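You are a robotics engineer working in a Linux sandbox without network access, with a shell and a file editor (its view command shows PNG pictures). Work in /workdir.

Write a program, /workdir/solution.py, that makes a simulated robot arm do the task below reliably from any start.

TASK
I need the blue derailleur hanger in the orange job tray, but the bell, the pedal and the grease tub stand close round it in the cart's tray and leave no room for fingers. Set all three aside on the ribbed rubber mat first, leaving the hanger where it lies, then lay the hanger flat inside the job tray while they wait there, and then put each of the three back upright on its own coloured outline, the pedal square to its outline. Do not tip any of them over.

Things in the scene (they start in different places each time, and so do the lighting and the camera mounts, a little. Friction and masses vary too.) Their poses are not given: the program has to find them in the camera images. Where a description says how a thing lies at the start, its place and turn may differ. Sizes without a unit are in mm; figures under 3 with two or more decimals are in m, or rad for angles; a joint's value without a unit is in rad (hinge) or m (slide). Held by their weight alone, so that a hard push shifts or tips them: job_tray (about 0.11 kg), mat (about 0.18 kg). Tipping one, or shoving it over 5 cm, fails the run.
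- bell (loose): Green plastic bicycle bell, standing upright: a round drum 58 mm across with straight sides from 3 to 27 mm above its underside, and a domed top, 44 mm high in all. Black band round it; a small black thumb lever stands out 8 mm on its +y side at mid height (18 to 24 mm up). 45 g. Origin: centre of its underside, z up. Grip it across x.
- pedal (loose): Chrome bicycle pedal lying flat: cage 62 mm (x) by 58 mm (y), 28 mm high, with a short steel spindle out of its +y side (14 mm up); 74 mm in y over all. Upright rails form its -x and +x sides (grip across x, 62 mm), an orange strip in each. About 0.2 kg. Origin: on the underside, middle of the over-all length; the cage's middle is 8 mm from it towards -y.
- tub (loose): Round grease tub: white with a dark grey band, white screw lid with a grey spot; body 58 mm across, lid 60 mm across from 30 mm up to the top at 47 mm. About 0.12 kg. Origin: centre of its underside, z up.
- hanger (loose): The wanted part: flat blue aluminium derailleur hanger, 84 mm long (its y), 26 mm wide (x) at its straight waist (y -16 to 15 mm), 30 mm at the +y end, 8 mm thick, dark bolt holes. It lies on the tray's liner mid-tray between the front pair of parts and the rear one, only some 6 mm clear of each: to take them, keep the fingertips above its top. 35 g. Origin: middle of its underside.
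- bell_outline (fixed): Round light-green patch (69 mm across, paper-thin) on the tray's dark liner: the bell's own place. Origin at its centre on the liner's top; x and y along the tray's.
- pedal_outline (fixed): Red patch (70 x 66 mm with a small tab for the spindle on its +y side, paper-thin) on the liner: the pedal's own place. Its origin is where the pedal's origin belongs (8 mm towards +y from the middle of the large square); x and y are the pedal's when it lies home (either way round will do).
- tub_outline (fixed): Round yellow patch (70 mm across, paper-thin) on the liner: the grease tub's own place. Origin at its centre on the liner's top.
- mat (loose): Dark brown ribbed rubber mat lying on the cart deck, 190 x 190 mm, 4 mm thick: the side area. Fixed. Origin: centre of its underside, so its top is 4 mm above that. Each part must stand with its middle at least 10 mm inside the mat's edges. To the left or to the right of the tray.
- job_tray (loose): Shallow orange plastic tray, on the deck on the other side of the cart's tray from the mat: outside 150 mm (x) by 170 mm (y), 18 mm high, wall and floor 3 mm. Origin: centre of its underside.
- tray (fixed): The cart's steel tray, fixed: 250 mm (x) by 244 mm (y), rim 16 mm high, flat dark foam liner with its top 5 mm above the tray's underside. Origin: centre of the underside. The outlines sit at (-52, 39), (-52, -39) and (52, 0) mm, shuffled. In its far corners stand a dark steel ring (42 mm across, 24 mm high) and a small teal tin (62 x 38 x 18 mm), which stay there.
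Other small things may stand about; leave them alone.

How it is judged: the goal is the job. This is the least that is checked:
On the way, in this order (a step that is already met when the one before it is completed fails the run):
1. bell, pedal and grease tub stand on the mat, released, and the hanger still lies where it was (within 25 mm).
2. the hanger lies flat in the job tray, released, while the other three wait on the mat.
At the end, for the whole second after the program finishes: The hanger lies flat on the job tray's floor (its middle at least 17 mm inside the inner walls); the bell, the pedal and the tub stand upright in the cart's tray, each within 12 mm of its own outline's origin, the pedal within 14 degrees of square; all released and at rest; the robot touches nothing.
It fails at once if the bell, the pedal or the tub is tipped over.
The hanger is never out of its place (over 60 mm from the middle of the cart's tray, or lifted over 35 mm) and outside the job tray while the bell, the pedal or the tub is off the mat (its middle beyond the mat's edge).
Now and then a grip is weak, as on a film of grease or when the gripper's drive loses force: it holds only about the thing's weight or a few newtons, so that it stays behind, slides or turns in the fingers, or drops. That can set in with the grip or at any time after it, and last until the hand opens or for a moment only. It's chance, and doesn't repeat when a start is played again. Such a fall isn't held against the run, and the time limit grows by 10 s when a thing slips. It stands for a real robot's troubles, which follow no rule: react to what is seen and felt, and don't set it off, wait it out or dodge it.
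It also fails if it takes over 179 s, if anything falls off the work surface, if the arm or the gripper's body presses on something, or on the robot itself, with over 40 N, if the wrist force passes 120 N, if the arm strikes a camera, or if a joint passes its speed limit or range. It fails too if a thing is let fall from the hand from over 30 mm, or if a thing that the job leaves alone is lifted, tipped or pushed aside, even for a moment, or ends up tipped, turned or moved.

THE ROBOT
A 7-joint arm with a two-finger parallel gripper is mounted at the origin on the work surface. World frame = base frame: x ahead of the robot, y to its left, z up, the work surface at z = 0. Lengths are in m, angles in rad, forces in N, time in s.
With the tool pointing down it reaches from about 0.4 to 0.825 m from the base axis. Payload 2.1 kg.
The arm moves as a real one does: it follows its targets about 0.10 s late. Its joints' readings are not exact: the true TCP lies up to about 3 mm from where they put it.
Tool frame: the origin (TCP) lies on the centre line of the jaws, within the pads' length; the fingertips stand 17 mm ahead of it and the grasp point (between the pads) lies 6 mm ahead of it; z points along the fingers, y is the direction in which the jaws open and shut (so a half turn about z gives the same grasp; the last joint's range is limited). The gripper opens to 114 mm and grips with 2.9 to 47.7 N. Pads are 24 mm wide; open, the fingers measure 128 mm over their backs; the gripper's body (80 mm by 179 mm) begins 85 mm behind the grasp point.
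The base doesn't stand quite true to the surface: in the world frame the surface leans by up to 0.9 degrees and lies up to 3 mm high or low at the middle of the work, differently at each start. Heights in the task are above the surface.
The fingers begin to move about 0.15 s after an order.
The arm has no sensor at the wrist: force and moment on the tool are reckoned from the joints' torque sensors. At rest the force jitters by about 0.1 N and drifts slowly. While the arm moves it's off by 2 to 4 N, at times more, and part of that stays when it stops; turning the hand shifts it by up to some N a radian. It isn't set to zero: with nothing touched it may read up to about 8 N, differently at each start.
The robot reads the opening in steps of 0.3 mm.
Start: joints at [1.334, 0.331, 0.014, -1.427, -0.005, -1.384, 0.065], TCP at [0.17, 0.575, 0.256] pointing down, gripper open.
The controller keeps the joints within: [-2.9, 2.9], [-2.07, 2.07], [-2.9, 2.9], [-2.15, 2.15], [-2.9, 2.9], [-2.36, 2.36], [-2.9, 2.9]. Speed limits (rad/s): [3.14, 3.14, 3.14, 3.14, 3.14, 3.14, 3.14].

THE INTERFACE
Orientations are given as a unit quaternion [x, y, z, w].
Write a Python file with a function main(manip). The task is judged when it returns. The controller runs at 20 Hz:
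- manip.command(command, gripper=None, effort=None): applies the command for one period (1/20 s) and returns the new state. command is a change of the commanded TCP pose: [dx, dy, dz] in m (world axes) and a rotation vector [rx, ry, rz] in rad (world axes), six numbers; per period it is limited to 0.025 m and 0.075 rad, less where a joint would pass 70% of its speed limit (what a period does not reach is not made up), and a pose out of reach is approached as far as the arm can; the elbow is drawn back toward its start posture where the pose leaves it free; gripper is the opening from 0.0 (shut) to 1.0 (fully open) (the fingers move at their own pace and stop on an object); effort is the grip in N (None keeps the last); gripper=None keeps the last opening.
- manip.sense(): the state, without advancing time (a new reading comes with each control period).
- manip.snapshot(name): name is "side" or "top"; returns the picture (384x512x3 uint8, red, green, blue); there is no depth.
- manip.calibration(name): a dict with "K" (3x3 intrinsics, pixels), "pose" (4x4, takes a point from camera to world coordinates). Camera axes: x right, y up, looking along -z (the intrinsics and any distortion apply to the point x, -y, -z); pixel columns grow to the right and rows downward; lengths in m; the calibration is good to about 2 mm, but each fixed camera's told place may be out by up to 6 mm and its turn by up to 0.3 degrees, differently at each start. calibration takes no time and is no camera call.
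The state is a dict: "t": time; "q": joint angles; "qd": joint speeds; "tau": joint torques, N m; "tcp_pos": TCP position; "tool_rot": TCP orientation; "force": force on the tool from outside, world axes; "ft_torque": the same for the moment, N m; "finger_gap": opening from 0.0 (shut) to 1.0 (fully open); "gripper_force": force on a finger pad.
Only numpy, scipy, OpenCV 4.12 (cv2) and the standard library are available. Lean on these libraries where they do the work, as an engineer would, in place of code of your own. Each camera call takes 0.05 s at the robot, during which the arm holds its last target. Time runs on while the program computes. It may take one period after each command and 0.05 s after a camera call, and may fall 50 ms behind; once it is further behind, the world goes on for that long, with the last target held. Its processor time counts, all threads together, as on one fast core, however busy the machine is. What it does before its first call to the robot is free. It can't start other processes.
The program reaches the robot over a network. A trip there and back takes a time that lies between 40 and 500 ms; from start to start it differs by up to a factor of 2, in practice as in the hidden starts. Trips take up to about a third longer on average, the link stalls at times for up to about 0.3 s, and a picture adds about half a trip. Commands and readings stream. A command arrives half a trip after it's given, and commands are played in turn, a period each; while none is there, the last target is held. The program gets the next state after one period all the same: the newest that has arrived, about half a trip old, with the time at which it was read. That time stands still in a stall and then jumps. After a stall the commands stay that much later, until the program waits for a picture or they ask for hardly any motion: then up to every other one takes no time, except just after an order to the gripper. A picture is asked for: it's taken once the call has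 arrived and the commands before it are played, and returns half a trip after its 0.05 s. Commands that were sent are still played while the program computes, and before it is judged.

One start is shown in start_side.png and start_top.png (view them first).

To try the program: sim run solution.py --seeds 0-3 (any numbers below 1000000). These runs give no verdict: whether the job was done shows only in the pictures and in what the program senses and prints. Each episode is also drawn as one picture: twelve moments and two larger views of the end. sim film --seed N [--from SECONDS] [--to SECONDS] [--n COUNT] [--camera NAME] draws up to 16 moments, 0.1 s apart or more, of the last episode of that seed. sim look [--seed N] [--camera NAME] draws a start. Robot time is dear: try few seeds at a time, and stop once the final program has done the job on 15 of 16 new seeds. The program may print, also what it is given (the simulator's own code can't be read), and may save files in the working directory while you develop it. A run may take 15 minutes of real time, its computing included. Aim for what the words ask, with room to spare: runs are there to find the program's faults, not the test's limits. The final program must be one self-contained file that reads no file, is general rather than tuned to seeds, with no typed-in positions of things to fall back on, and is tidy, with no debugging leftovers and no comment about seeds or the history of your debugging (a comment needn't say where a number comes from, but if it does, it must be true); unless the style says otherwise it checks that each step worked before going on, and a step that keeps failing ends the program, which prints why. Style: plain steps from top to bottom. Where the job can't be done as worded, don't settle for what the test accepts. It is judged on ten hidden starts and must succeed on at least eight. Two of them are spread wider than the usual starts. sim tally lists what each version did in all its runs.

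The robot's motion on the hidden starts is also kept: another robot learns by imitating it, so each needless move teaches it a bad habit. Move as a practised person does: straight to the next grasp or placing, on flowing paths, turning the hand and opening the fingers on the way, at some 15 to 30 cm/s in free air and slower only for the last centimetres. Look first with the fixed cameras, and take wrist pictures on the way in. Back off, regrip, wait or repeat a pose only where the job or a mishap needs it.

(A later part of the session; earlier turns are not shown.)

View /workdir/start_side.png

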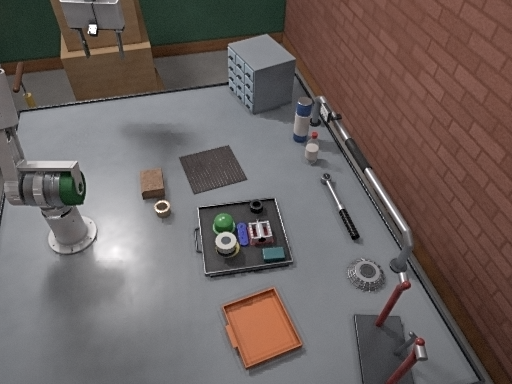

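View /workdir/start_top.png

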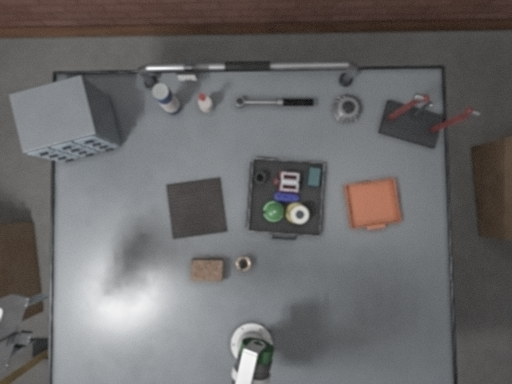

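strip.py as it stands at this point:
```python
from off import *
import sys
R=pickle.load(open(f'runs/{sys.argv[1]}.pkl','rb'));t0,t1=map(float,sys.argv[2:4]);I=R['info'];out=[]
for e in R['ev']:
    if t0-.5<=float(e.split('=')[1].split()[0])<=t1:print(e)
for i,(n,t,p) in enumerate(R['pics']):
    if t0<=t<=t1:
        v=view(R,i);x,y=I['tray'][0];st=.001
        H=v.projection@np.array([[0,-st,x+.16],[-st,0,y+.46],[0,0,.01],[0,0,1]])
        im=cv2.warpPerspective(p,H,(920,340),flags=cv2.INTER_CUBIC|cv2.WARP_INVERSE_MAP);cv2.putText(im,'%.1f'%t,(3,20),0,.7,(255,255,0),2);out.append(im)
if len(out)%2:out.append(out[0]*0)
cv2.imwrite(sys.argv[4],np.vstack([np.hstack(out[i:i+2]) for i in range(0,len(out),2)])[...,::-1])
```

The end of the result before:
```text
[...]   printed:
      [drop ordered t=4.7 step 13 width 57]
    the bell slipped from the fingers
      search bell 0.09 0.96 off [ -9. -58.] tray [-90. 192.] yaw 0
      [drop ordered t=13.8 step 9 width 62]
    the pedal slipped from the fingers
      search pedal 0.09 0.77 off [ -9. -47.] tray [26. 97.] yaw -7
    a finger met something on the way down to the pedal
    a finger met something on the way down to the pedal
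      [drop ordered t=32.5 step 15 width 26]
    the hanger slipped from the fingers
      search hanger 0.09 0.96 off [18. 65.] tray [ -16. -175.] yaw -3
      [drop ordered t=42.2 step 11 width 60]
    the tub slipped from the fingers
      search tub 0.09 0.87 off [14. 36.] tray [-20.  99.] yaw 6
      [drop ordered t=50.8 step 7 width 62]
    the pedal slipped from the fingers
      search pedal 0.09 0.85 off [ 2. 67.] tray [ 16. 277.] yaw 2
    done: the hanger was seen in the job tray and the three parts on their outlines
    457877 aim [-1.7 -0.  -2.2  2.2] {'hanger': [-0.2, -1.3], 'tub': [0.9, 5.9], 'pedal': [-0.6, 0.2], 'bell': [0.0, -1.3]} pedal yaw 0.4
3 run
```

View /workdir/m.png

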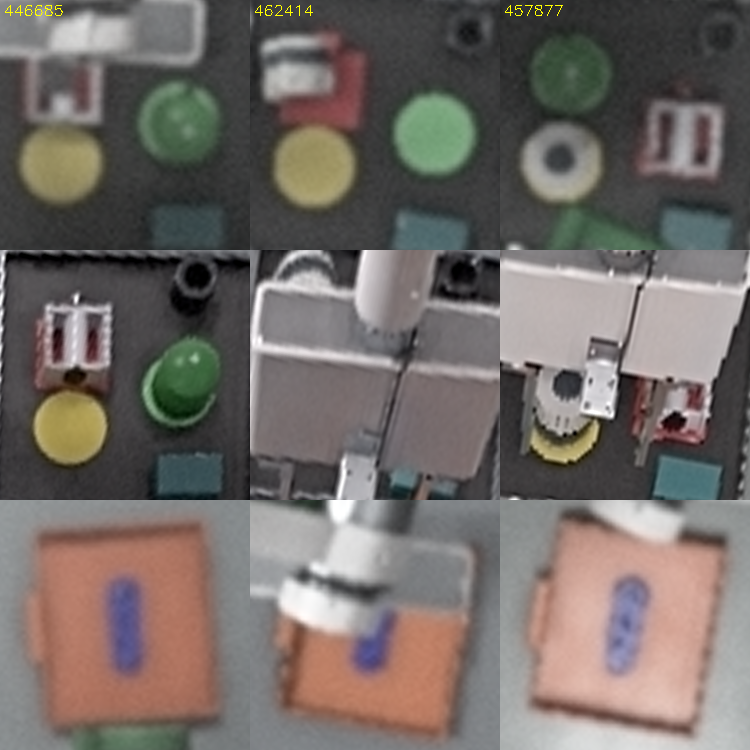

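```bash
cd /workdir; python3 strip.py 446685 46 52 a.png; sim run solution.py --seeds 100-107 > f1.log; cat f1.log
```

View /workdir/a.png

```text
  t=47.7 z=99.2 aim=[ 7.6 -0.9  6.9 -2.5]  bell:0.95[-0.2  0.4] pedal:0.90[-0. -0.]0d hanger:0.97[-0.   0.2]-0d
  t=49.4 z=99.4 aim=[ 7.6 -0.9  6.9 -2.5]  hanger:0.97[-0. -0.]-0d
seed 100: ran (40.89 s, 0.23 s of it while the program computed)
  peaks (forces smoothed over 0.04 s; joint_speed as a share of its limit): {'wrist_N': 19.16, 'joint_speed': 0.25}
  printed:
    done: the hanger was seen in the job tray and the three parts on their outlines
seed 101: ran (41.08 s, 0.23 s of it while the program computed)
  peaks (forces smoothed over 0.04 s; joint_speed as a share of its limit): {'wrist_N': 11.38, 'joint_speed': 0.23}
  printed:
    done: the hanger was seen in the job tray and the three parts on their outlines
seed 102: ran (46.54 s, 0.23 s of it while the program computed)
  peaks (forces smoothed over 0.04 s; joint_speed as a share of its limit): {'wrist_N': 15.8, 'joint_speed': 0.27}
  printed:
    the pedal slipped from the fingers
    the pedal slipped from the fingers
    done: the hanger was seen in the job tray and the three parts on their outlines
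seed 103: ran (45.96 s, 0.23 s of it while the program computed)
  peaks (forces smoothed over 0.04 s; joint_speed as a share of its limit): {'wrist_N': 18.88, 'joint_speed': 0.34}
  printed:
    the bell slipped from the fingers
    done: the hanger was seen in the job tray and the three parts on their outlines
seed 104: ran (41.58 s, 0.23 s of it while the program computed)
  peaks (forces smoothed over 0.04 s; joint_speed as a share of its limit): {'wrist_N': 13.11, 'joint_speed': 0.26}
  printed:
    done: the hanger was seen in the job tray and the three parts on their outlines
seed 105: ran (39.48 s, 0.23 s of it while the program computed)
  peaks (forces smoothed over 0.04 s; joint_speed as a share of its limit): {'wrist_N': 13.63, 'joint_speed': 0.23}
  printed:
    done: the hanger was seen in the job tray and the three parts on their outlines
seed 106: ran (40.33 s, 0.23 s of it while the program computed)
  peaks (forces smoothed over 0.04 s; joint_speed as a share of its limit): {'wrist_N': 18.5, 'joint_speed': 0.26}
  printed:
    done: the hanger was seen in the job tray and the three parts on their outlines
seed 107: ran (40.76 s, 0.23 s of it while the program computed)
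  peaks (forces smoothed over 0.04 s; joint_speed as a share of its limit): {'wrist_N': 14.08, 'joint_speed': 0.27}
  printed:
    done: the hanger was seen in the job tray and the three parts on their outlines
seed 100 drawn, picture: /workdir/pics/film_59_100.png
seed 101 drawn, picture: /workdir/pics/film_59_101.png
seed 102 drawn, picture: /workdir/pics/film_59_102.png
seed 103 drawn, picture: /workdir/pics/film_59_103.png
seed 104 drawn, picture: /workdir/pics/film_59_104.png
seed 105 drawn, picture: /workdir/pics/film_59_105.png
seed 106 drawn, picture: /workdir/pics/film_59_106.png
seed 107 drawn, picture: /workdir/pics/film_59_107.png
8 run
```

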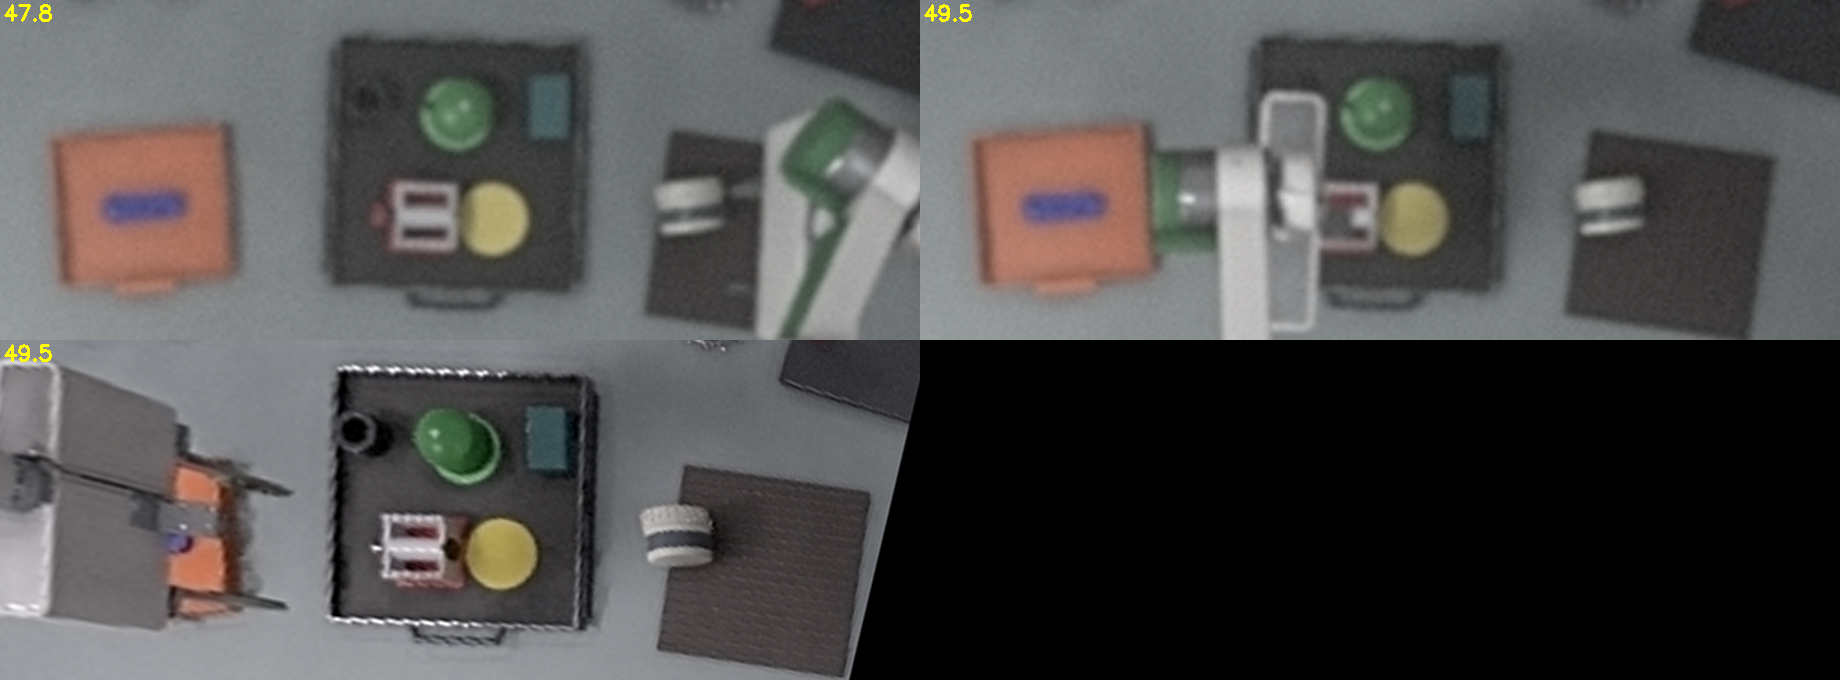

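```bash
cd /workdir; cat > fin.py <<'E'
import sys,re,cv2,numpy as np
fs=re.findall(r'picture: (\S+)',open(sys.argv[1]).read());out=[]
for f in fs:
    im=cv2.imread(f);top=im[675:,:600];side=im[675:,600:]
    a=cv2.resize(top[130:310,110:480],None,fx=1.5,fy=1.5,interpolation=cv2.INTER_CUBIC)
    b=cv2.resize(side[120:390,190:400],(210,270));o=np.hstack([a,b]);cv2.putText(o,f.split('_')[-1][:-4],(3,20),0,.7,(0,255,255),2);out.append(o)
cv2.imwrite('m.png',cv2.resize(np.vstack([np.hstack(out[i:i+2]) for i in range(0,len(out),2)]),None,fx=1.3,fy=1.3,interpolation=cv2.INTER_CUBIC))
E
python3 fin.py f1.log; sim tally | tail -4
```

View /workdir/m.png

View /workdir/pics/film_59_102.png

View /workdir/pics/film_59_103.png

```text
version 8, devi.py: 4 runs, on seeds 12-15; peak wrist force 16 N, highest fall 38 mm, largest shift of a thing to be left alone 7 mm
version 9, devi.py: 1 runs, on seeds 16; peak wrist force 13 N, highest fall 0 mm, largest shift of a thing to be left alone 0 mm
version 10, devi.py: 3 runs, on seeds 17-19; peak wrist force 27 N, highest fall 37 mm, largest shift of a thing to be left alone 6 mm
version 11, solution.py as it stands: 8 runs, on seeds 100-107; peak wrist force 19 N, highest fall 0 mm, largest shift of a thing to be left alone 0 mm
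```

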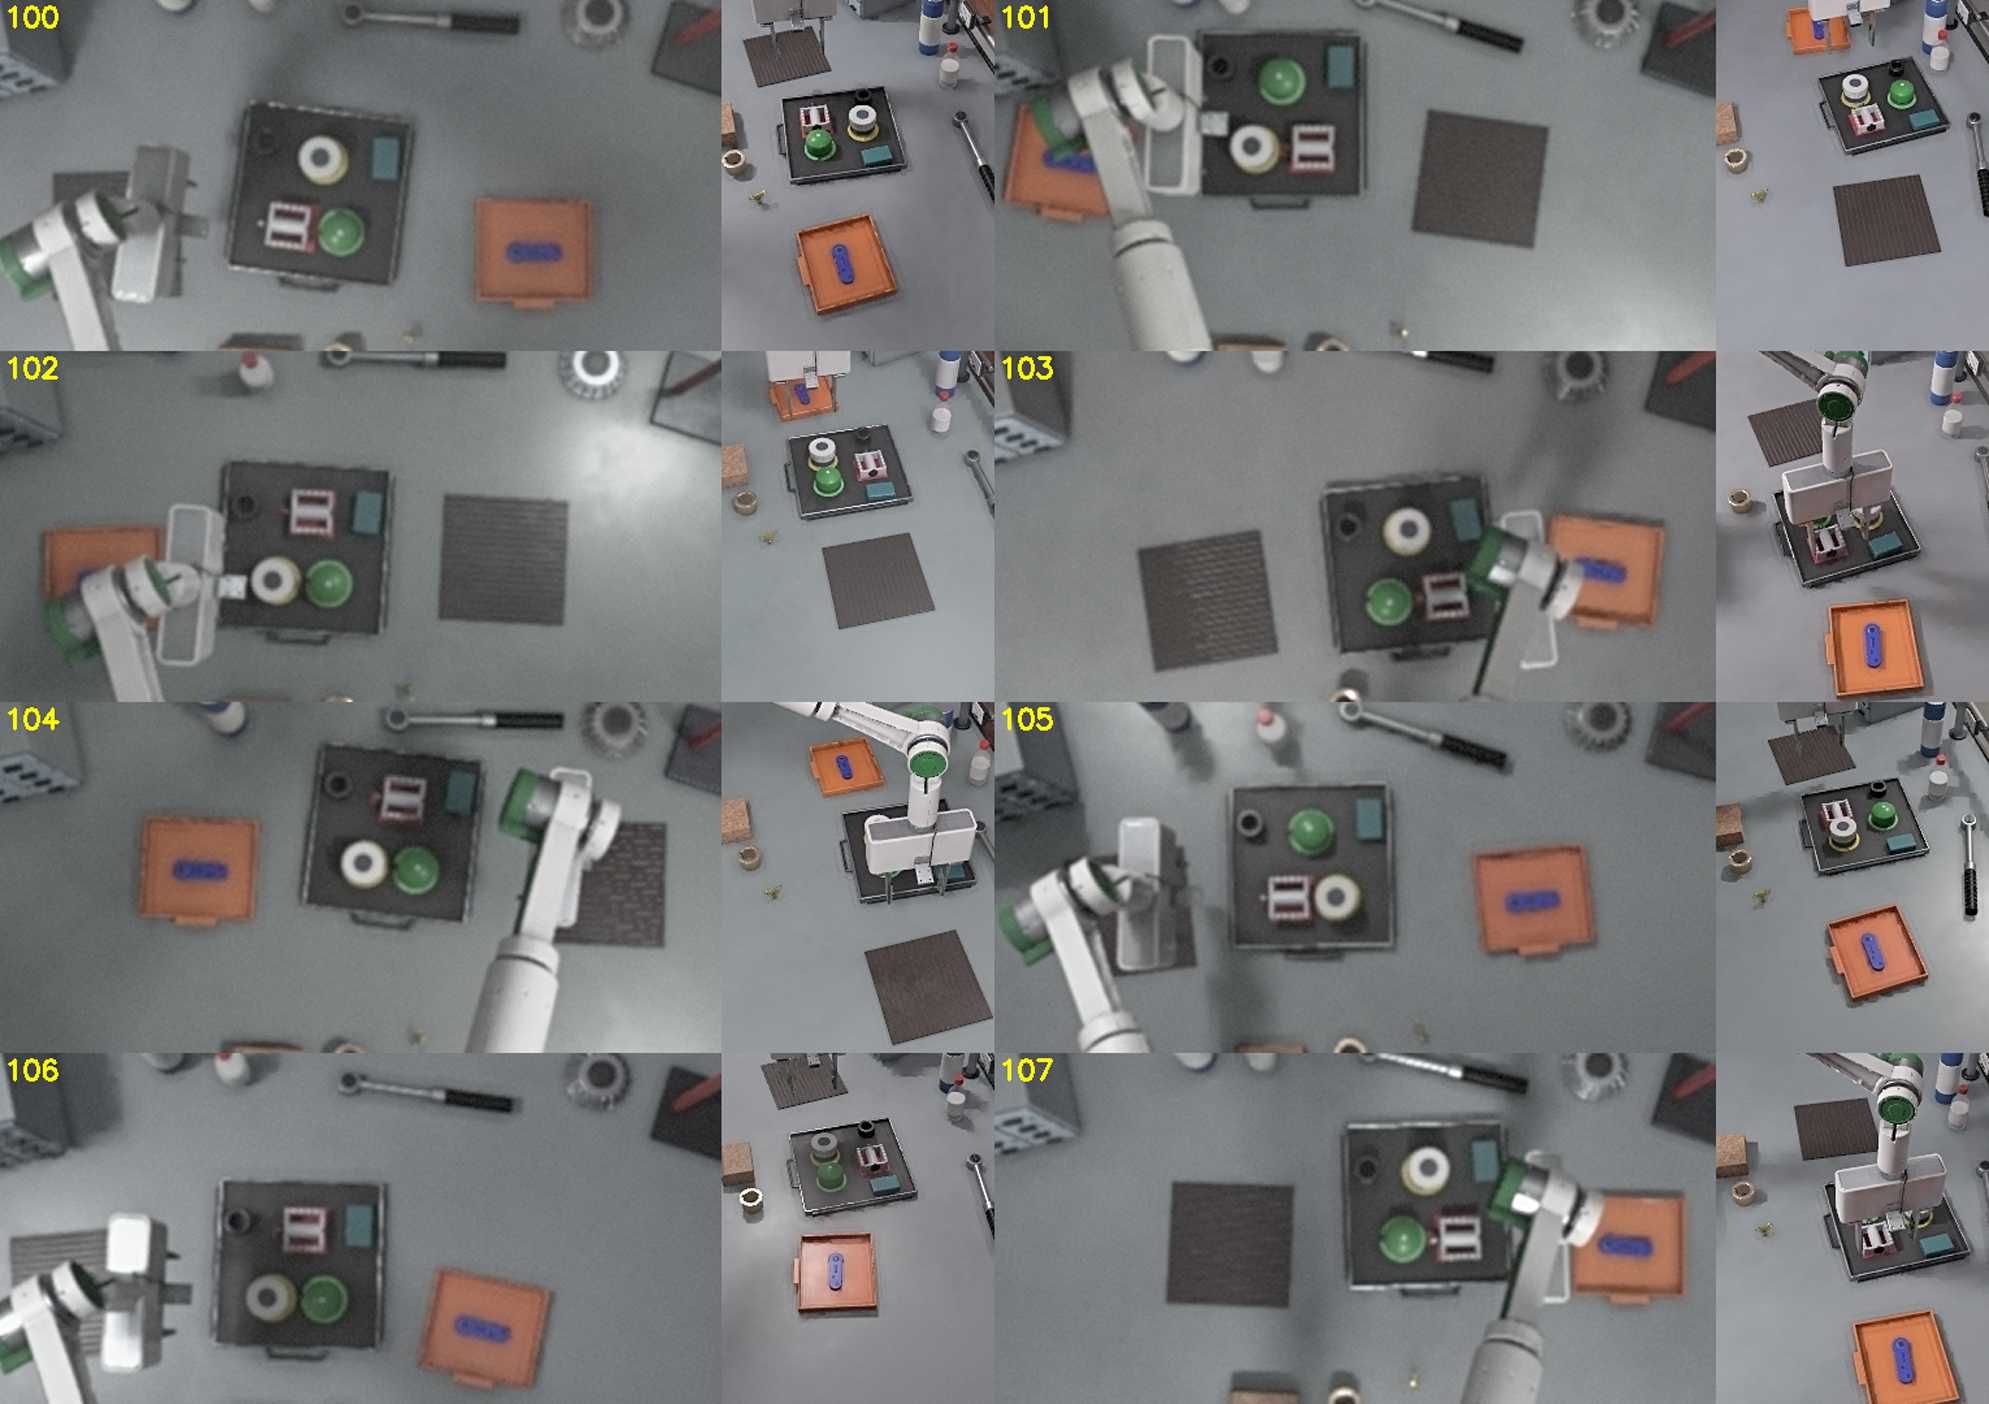

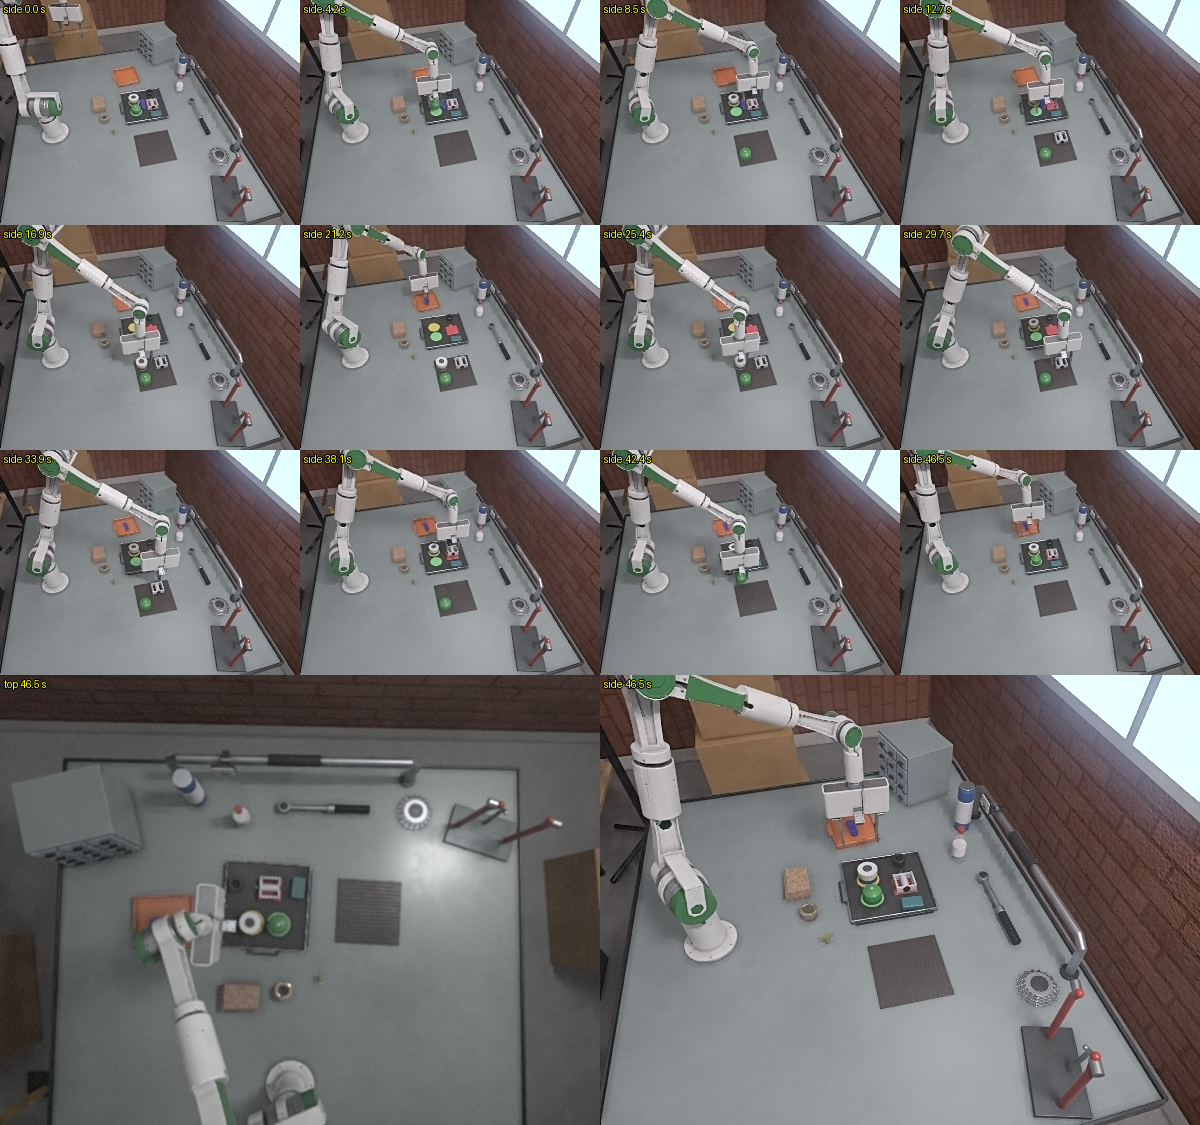

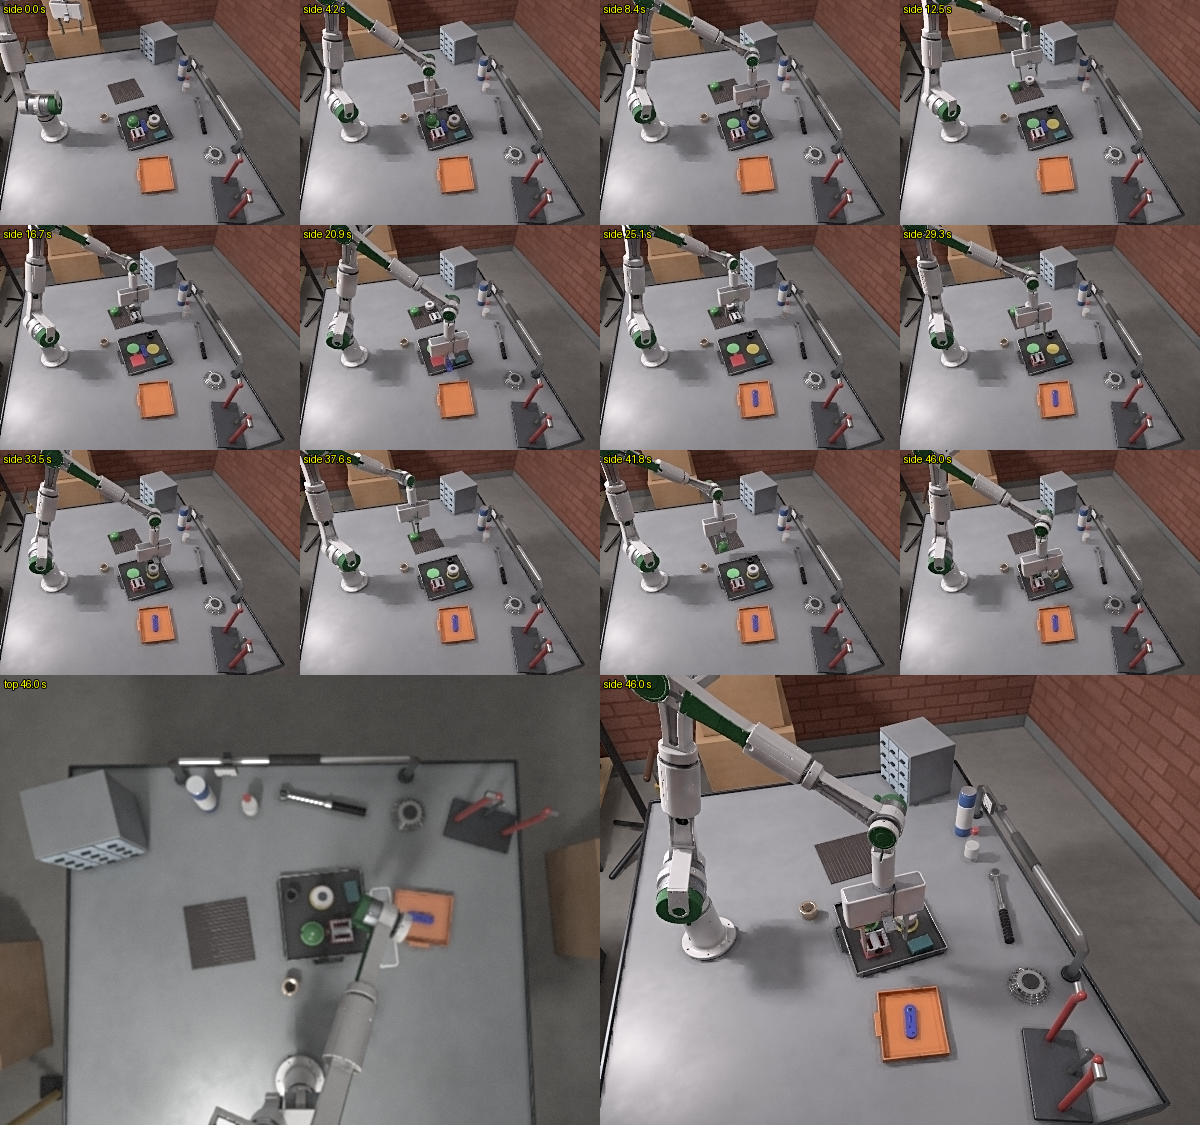

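```bash
cd /workdir; sim film --seed 102 --from 30.2 --to 35.5 --n 16 --camera side; sim run solution.py --seeds 108-115 > f2.log; grep -v drawn f2.log; python3 fin.py f2.log; sim tally | tail -1; ls -t pics | grep part
```

View /workdir/m.png

```text
picture: /workdir/pics/part_1_102.png
seed 108: ran (40.82 s, 0.17 s of it while the program computed)
  peaks (forces smoothed over 0.04 s; joint_speed as a share of its limit): {'wrist_N': 16.16, 'joint_speed': 0.3}
  printed:
    done: the hanger was seen in the job tray and the three parts on their outlines
seed 109: ran (39.53 s, 0.23 s of it while the program computed)
  peaks (forces smoothed over 0.04 s; joint_speed as a share of its limit): {'wrist_N': 12.26, 'joint_speed': 0.24}
  printed:
    done: the hanger was seen in the job tray and the three parts on their outlines
seed 110: ran (40.42 s, 0.28 s of it while the program computed)
  peaks (forces smoothed over 0.04 s; joint_speed as a share of its limit): {'wrist_N': 13.37, 'joint_speed': 0.25}
  printed:
    done: the hanger was seen in the job tray and the three parts on their outlines
seed 111: ran (39.02 s, 0.23 s of it while the program computed)
  peaks (forces smoothed over 0.04 s; joint_speed as a share of its limit): {'wrist_N': 19.46, 'joint_speed': 0.31}
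  printed:
    done: the hanger was seen in the job tray and the three parts on their outlines
seed 112: ran (40.28 s, 0.27 s of it while the program computed)
  peaks (forces smoothed over 0.04 s; joint_speed as a share of its limit): {'wrist_N': 17.01, 'joint_speed': 0.25}
  printed:
    done: the hanger was seen in the job tray and the three parts on their outlines
seed 113: ran (40.68 s, 0.33 s of it while the program computed)
  peaks (forces smoothed over 0.04 s; joint_speed as a share of its limit): {'wrist_N': 17.84, 'joint_speed': 0.28}
  printed:
    done: the hanger was seen in the job tray and the three parts on their outlines
seed 114: ran (42.32 s, 0.12 s of it while the program computed)
  peaks (forces smoothed over 0.04 s; joint_speed as a share of its limit): {'wrist_N': 11.37, 'joint_speed': 0.23}
  printed:
    done: the hanger was seen in the job tray and the three parts on their outlines
seed 115: ran (40.72 s, 0.24 s of it while the program computed)
  peaks (forces smoothed over 0.04 s; joint_speed as a share of its limit): {'wrist_N': 18.12, 'joint_speed': 0.31}
  printed:
    done: the hanger was seen in the job tray and the three parts on their outlines
8 run
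version 11, solution.py as it stands: 16 runs, on seeds 100-115; peak wrist force 20 N, highest fall 0 mm, largest shift of a thing to be left alone 0 mm
part_1_102.png
part_0_4.png
```

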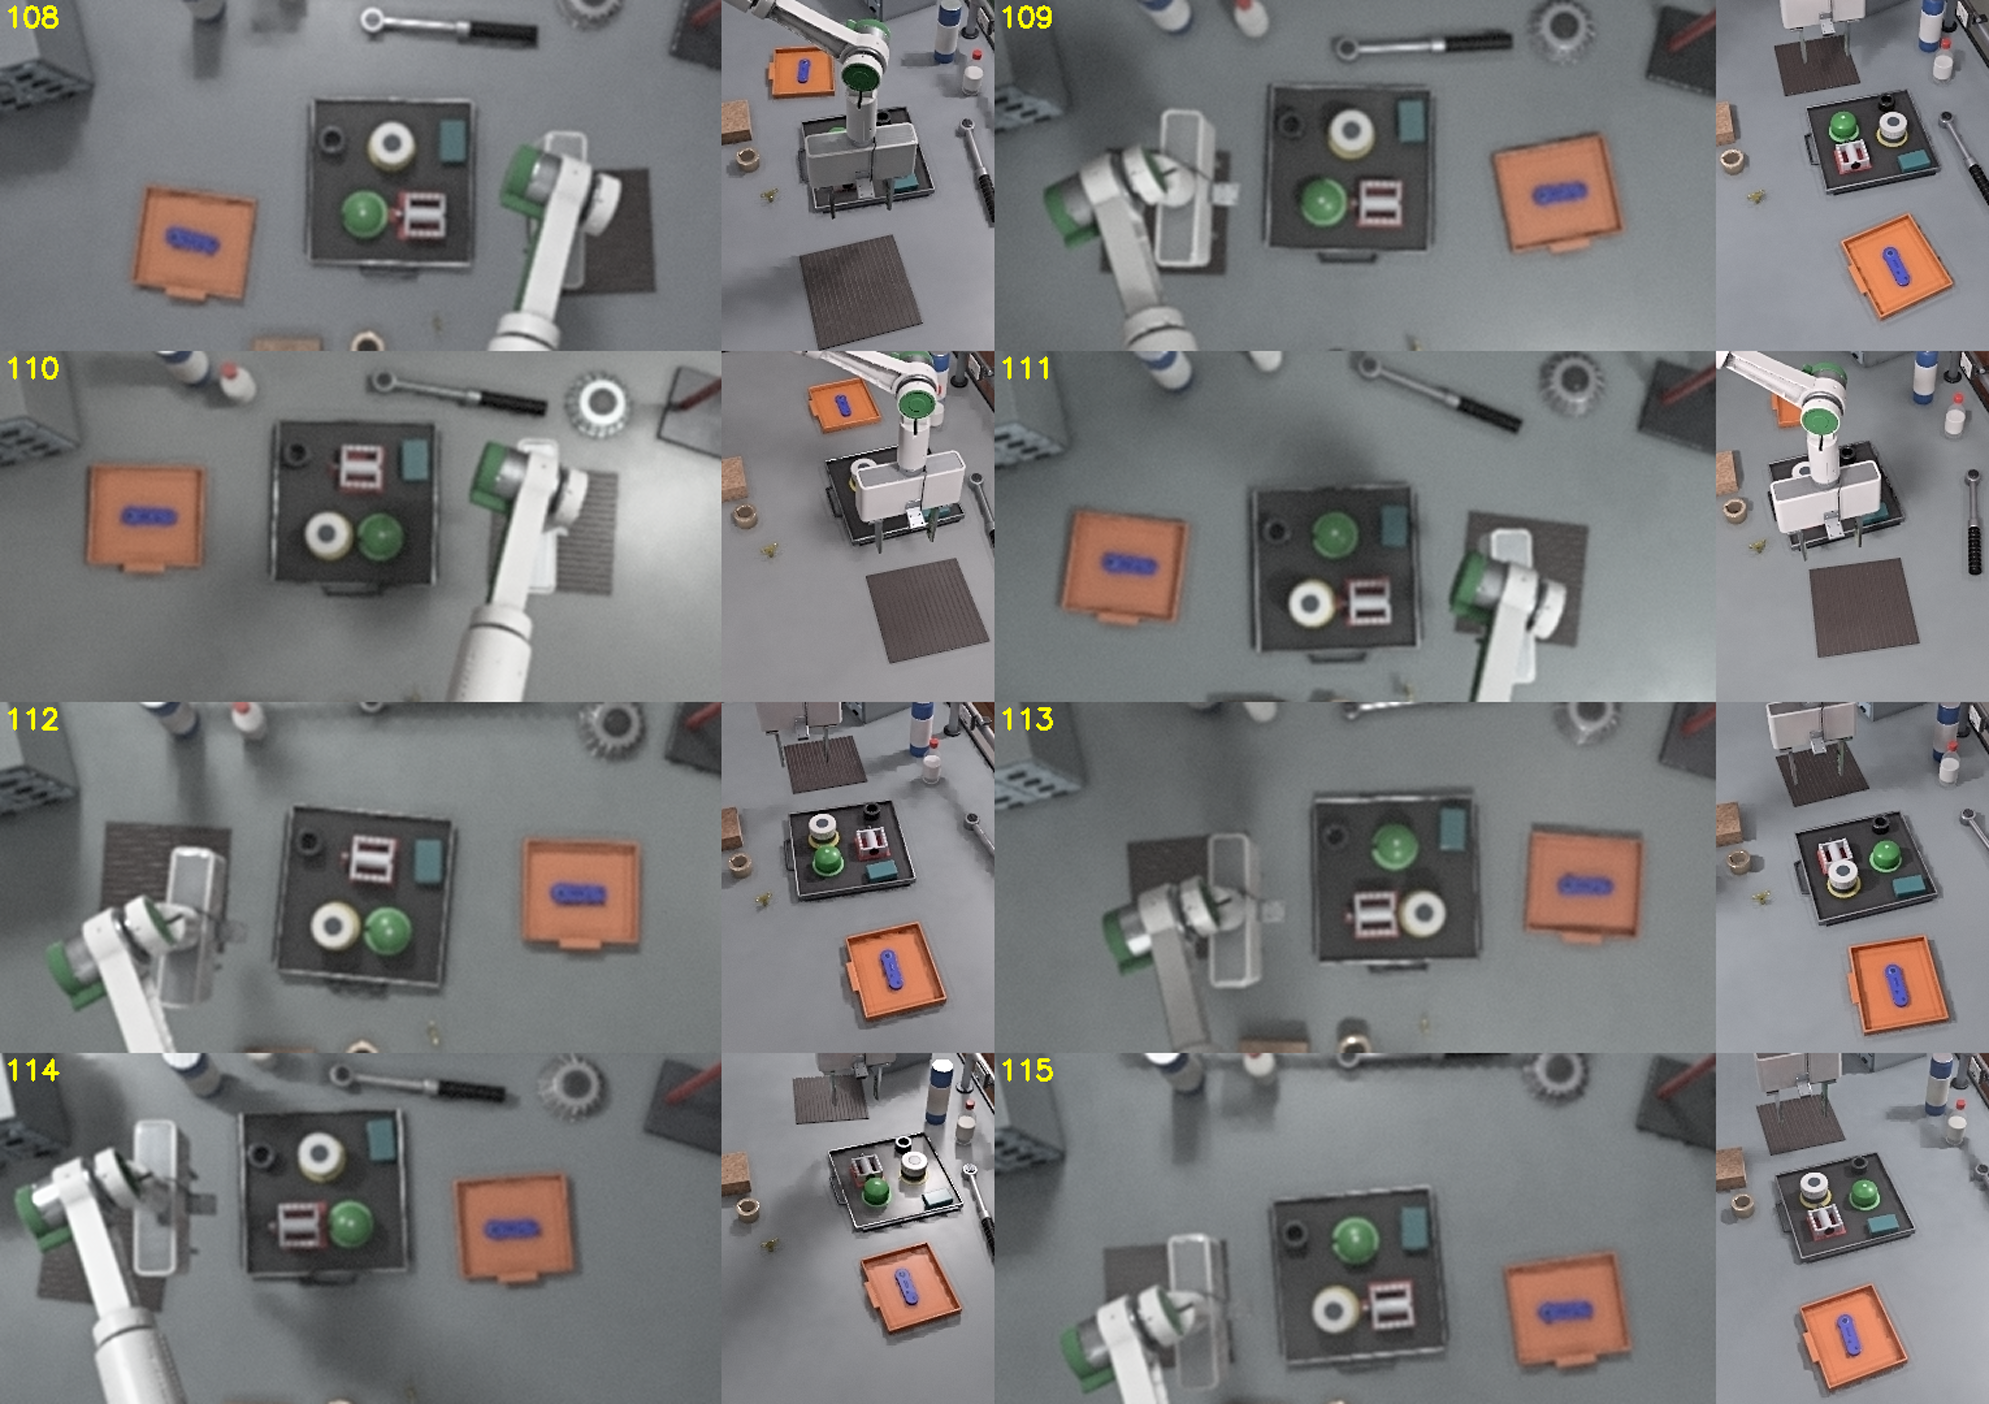

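View /workdir/pics/part_1_102.png

```bash
cd /workdir; grep -nE 'seed|pickle|open\(|debug' solution.py; wc -l solution.py; grep -n '#' solution.py; sim tally; mkdir -p dev_files; mv $(ls | grep -vE '^(solution.py|start_.*|pics|dev_files)$') dev_files/; ls
```

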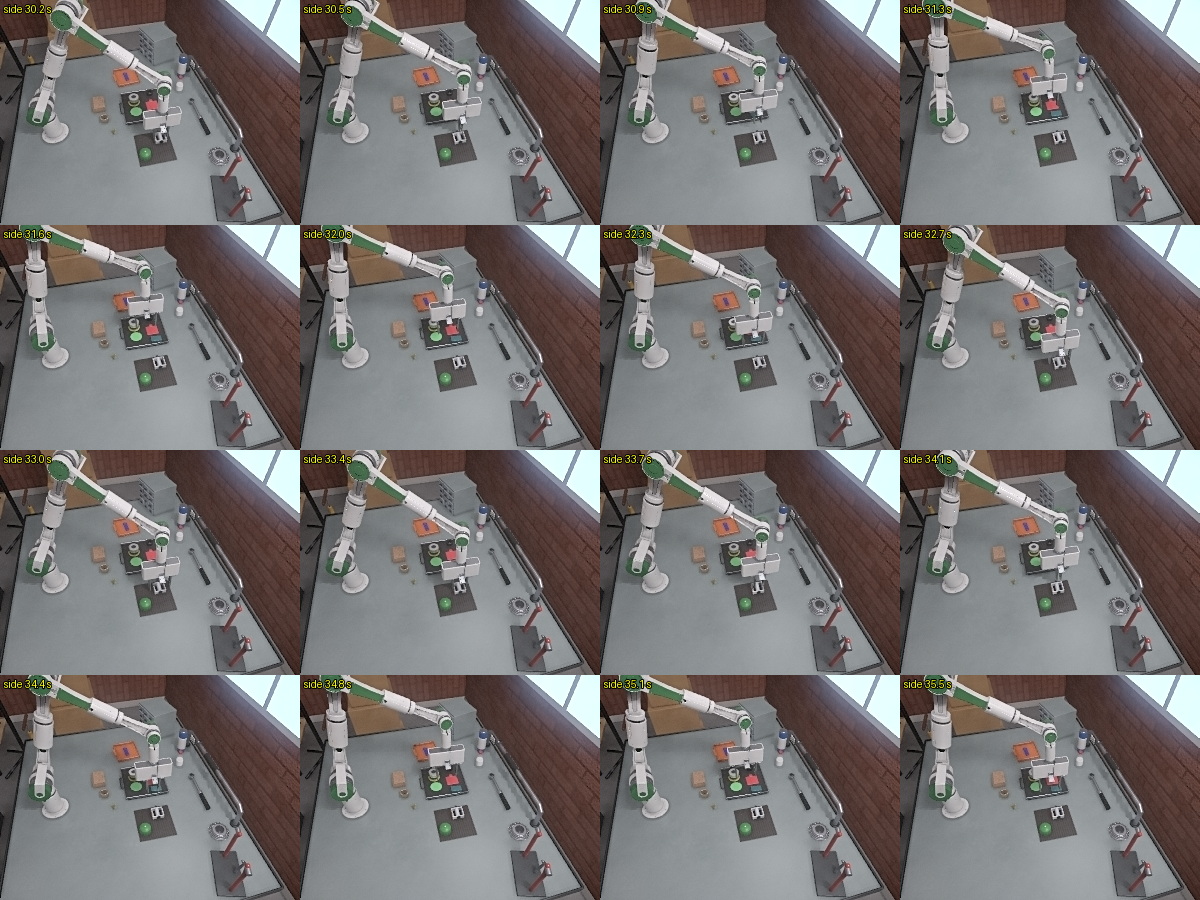

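```text
741 solution.py
24:TIP_AHEAD = 17 * MM         # fingertips ahead of the TCP
27:EASY_REACH = 0.54           # a comfortable distance from the base
31:TURN_LEVER = 0.25           # m of path that a turn of 1 rad counts as
32:CORNER = 40 * MM            # how far from a corner its rounding begins
33:HEADROOM = 24 * MM          # travel height above whatever is on the way
34:HEIGHT_DOUBT = 7 * MM       # how far a surface may lie from its nominal height
44:    width: float            # between the pads
46:    face: float             # height of what the cameras match
47:    tips: float             # height of the fingertips in the grip
48:    discs: list             # footprint as discs (x, y, radius), mm
49:    holds: tuple = (0,)     # places along its y where it may be gripped, mm
68:# ---------------------------------------------------------------- geometry
93:    score: float = 0.0      # quality of the match; 0 for a pose that no camera has seen
108:    slack: float            # how far off the thing may end up
116:# ---------------------------------------------------------------- seeing
152:    colour: callable        # (r, g, b) -> a channel in which the shape is bright
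153:    shape: callable         # (x, y) -> (shape, region compared)
154:    half: int               # half the template's side, mm
155:    cell: int               # mm a pixel
156:    good: float             # least correlation that counts as found
157:    tint: callable = None   # (r, g, b) -> whether the shape's mean colour is the right one
208:        self.picture = picture * np.float32(110 / np.median(picture[::4, ::4]))    # even exposure
230:            valid = abs(score) <= 1     # an even area gives no number
257:        ahead = np.array([0.6, 0.0])    # the middle of the arm's reach
267:        # Each camera is a little off, so take a position between the two. Flat tops match best.
275:        self.shift = gap * (0.5, 0.35)  # the side camera judges y at a slant
331:        for side in (1, -1):    # the tray's far corners, which hold the ring and the tin
365:# ---------------------------------------------------------------- moving
491:            go_on = fresh and self.push < BUMP_FORCE    # hold still while the link stalls
511:# ---------------------------------------------------------------- the job
519:        self.goals = {}                 # where each thing moved so far belongs now
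520:        self.levels = {}                # felt height under a part, less the nominal one
521:        self.aims = np.zeros((2, 2))    # arm's position less cameras', off the mat and on it
546:                jaws = turn(left.yaw)[:, 0]     # the jaws centre a part only along this line
554:        # The view ends at the gripper's edge on one side and at the wrist's on the other.
595:        if name == "hanger":    # too thin to grip at a nominal height: feel for its floor
628:        # The last joint's range may leave the thing the other way round.
636:            # A thing that has slid or turned in the fingers lands early, but not this early.
645:            for other in KINDS:     # it may have knocked its neighbours
698:        # Of the mat's four quarters, leave out the one that is most awkward to reach.
717:            spread = 1.5 * np.sign(y) * (x < 0)     # room for lever and spindle in the front pair
version 1, grab.py: 2 runs, on seeds 0-1; peak wrist force 0 N, highest fall 0 mm, largest shift of a thing to be left alone 0 mm
version 2, grab.py: 24 runs, on seeds 0-23; peak wrist force 1 N, highest fall 0 mm, largest shift of a thing to be left alone 0 mm
version 3, exp.py: 2 runs, on seeds 0-1; peak wrist force 22 N, highest fall 0 mm, largest shift of a thing to be left alone 0 mm
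version 4, dev.py: 2 runs, on seeds 0-1; peak wrist force 36 N, highest fall 0 mm, largest shift of a thing to be left alone 0 mm
version 5, dev.py: 4 runs, on seeds 1-4; peak wrist force 16 N, highest fall 0 mm, largest shift of a thing to be left alone 0 mm
version 6, dev.py: 6 runs, on seeds 4-9; peak wrist force 18 N, highest fall 0 mm, largest shift of a thing to be left alone 0 mm
version 7, devi.py: 3 runs, on seeds 10-12; peak wrist force 16 N, highest fall 39 mm, largest shift of a thing to be left alone 0 mm
version 8, devi.py: 4 runs, on seeds 12-15; peak wrist force 16 N, highest fall 38 mm, largest shift of a thing to be left alone 7 mm
version 9, devi.py: 1 runs, on seeds 16; peak wrist force 13 N, highest fall 0 mm, largest shift of a thing to be left alone 0 mm
version 10, devi.py: 3 runs, on seeds 17-19; peak wrist force 27 N, highest fall 37 mm, largest shift of a thing to be left alone 6 mm
version 11, solution.py as it stands: 16 runs, on seeds 100-115; peak wrist force 20 N, highest fall 0 mm, largest shift of a thing to be left alone 0 mm
dev_files
pics
solution.py
start_side.png
start_top.png
```

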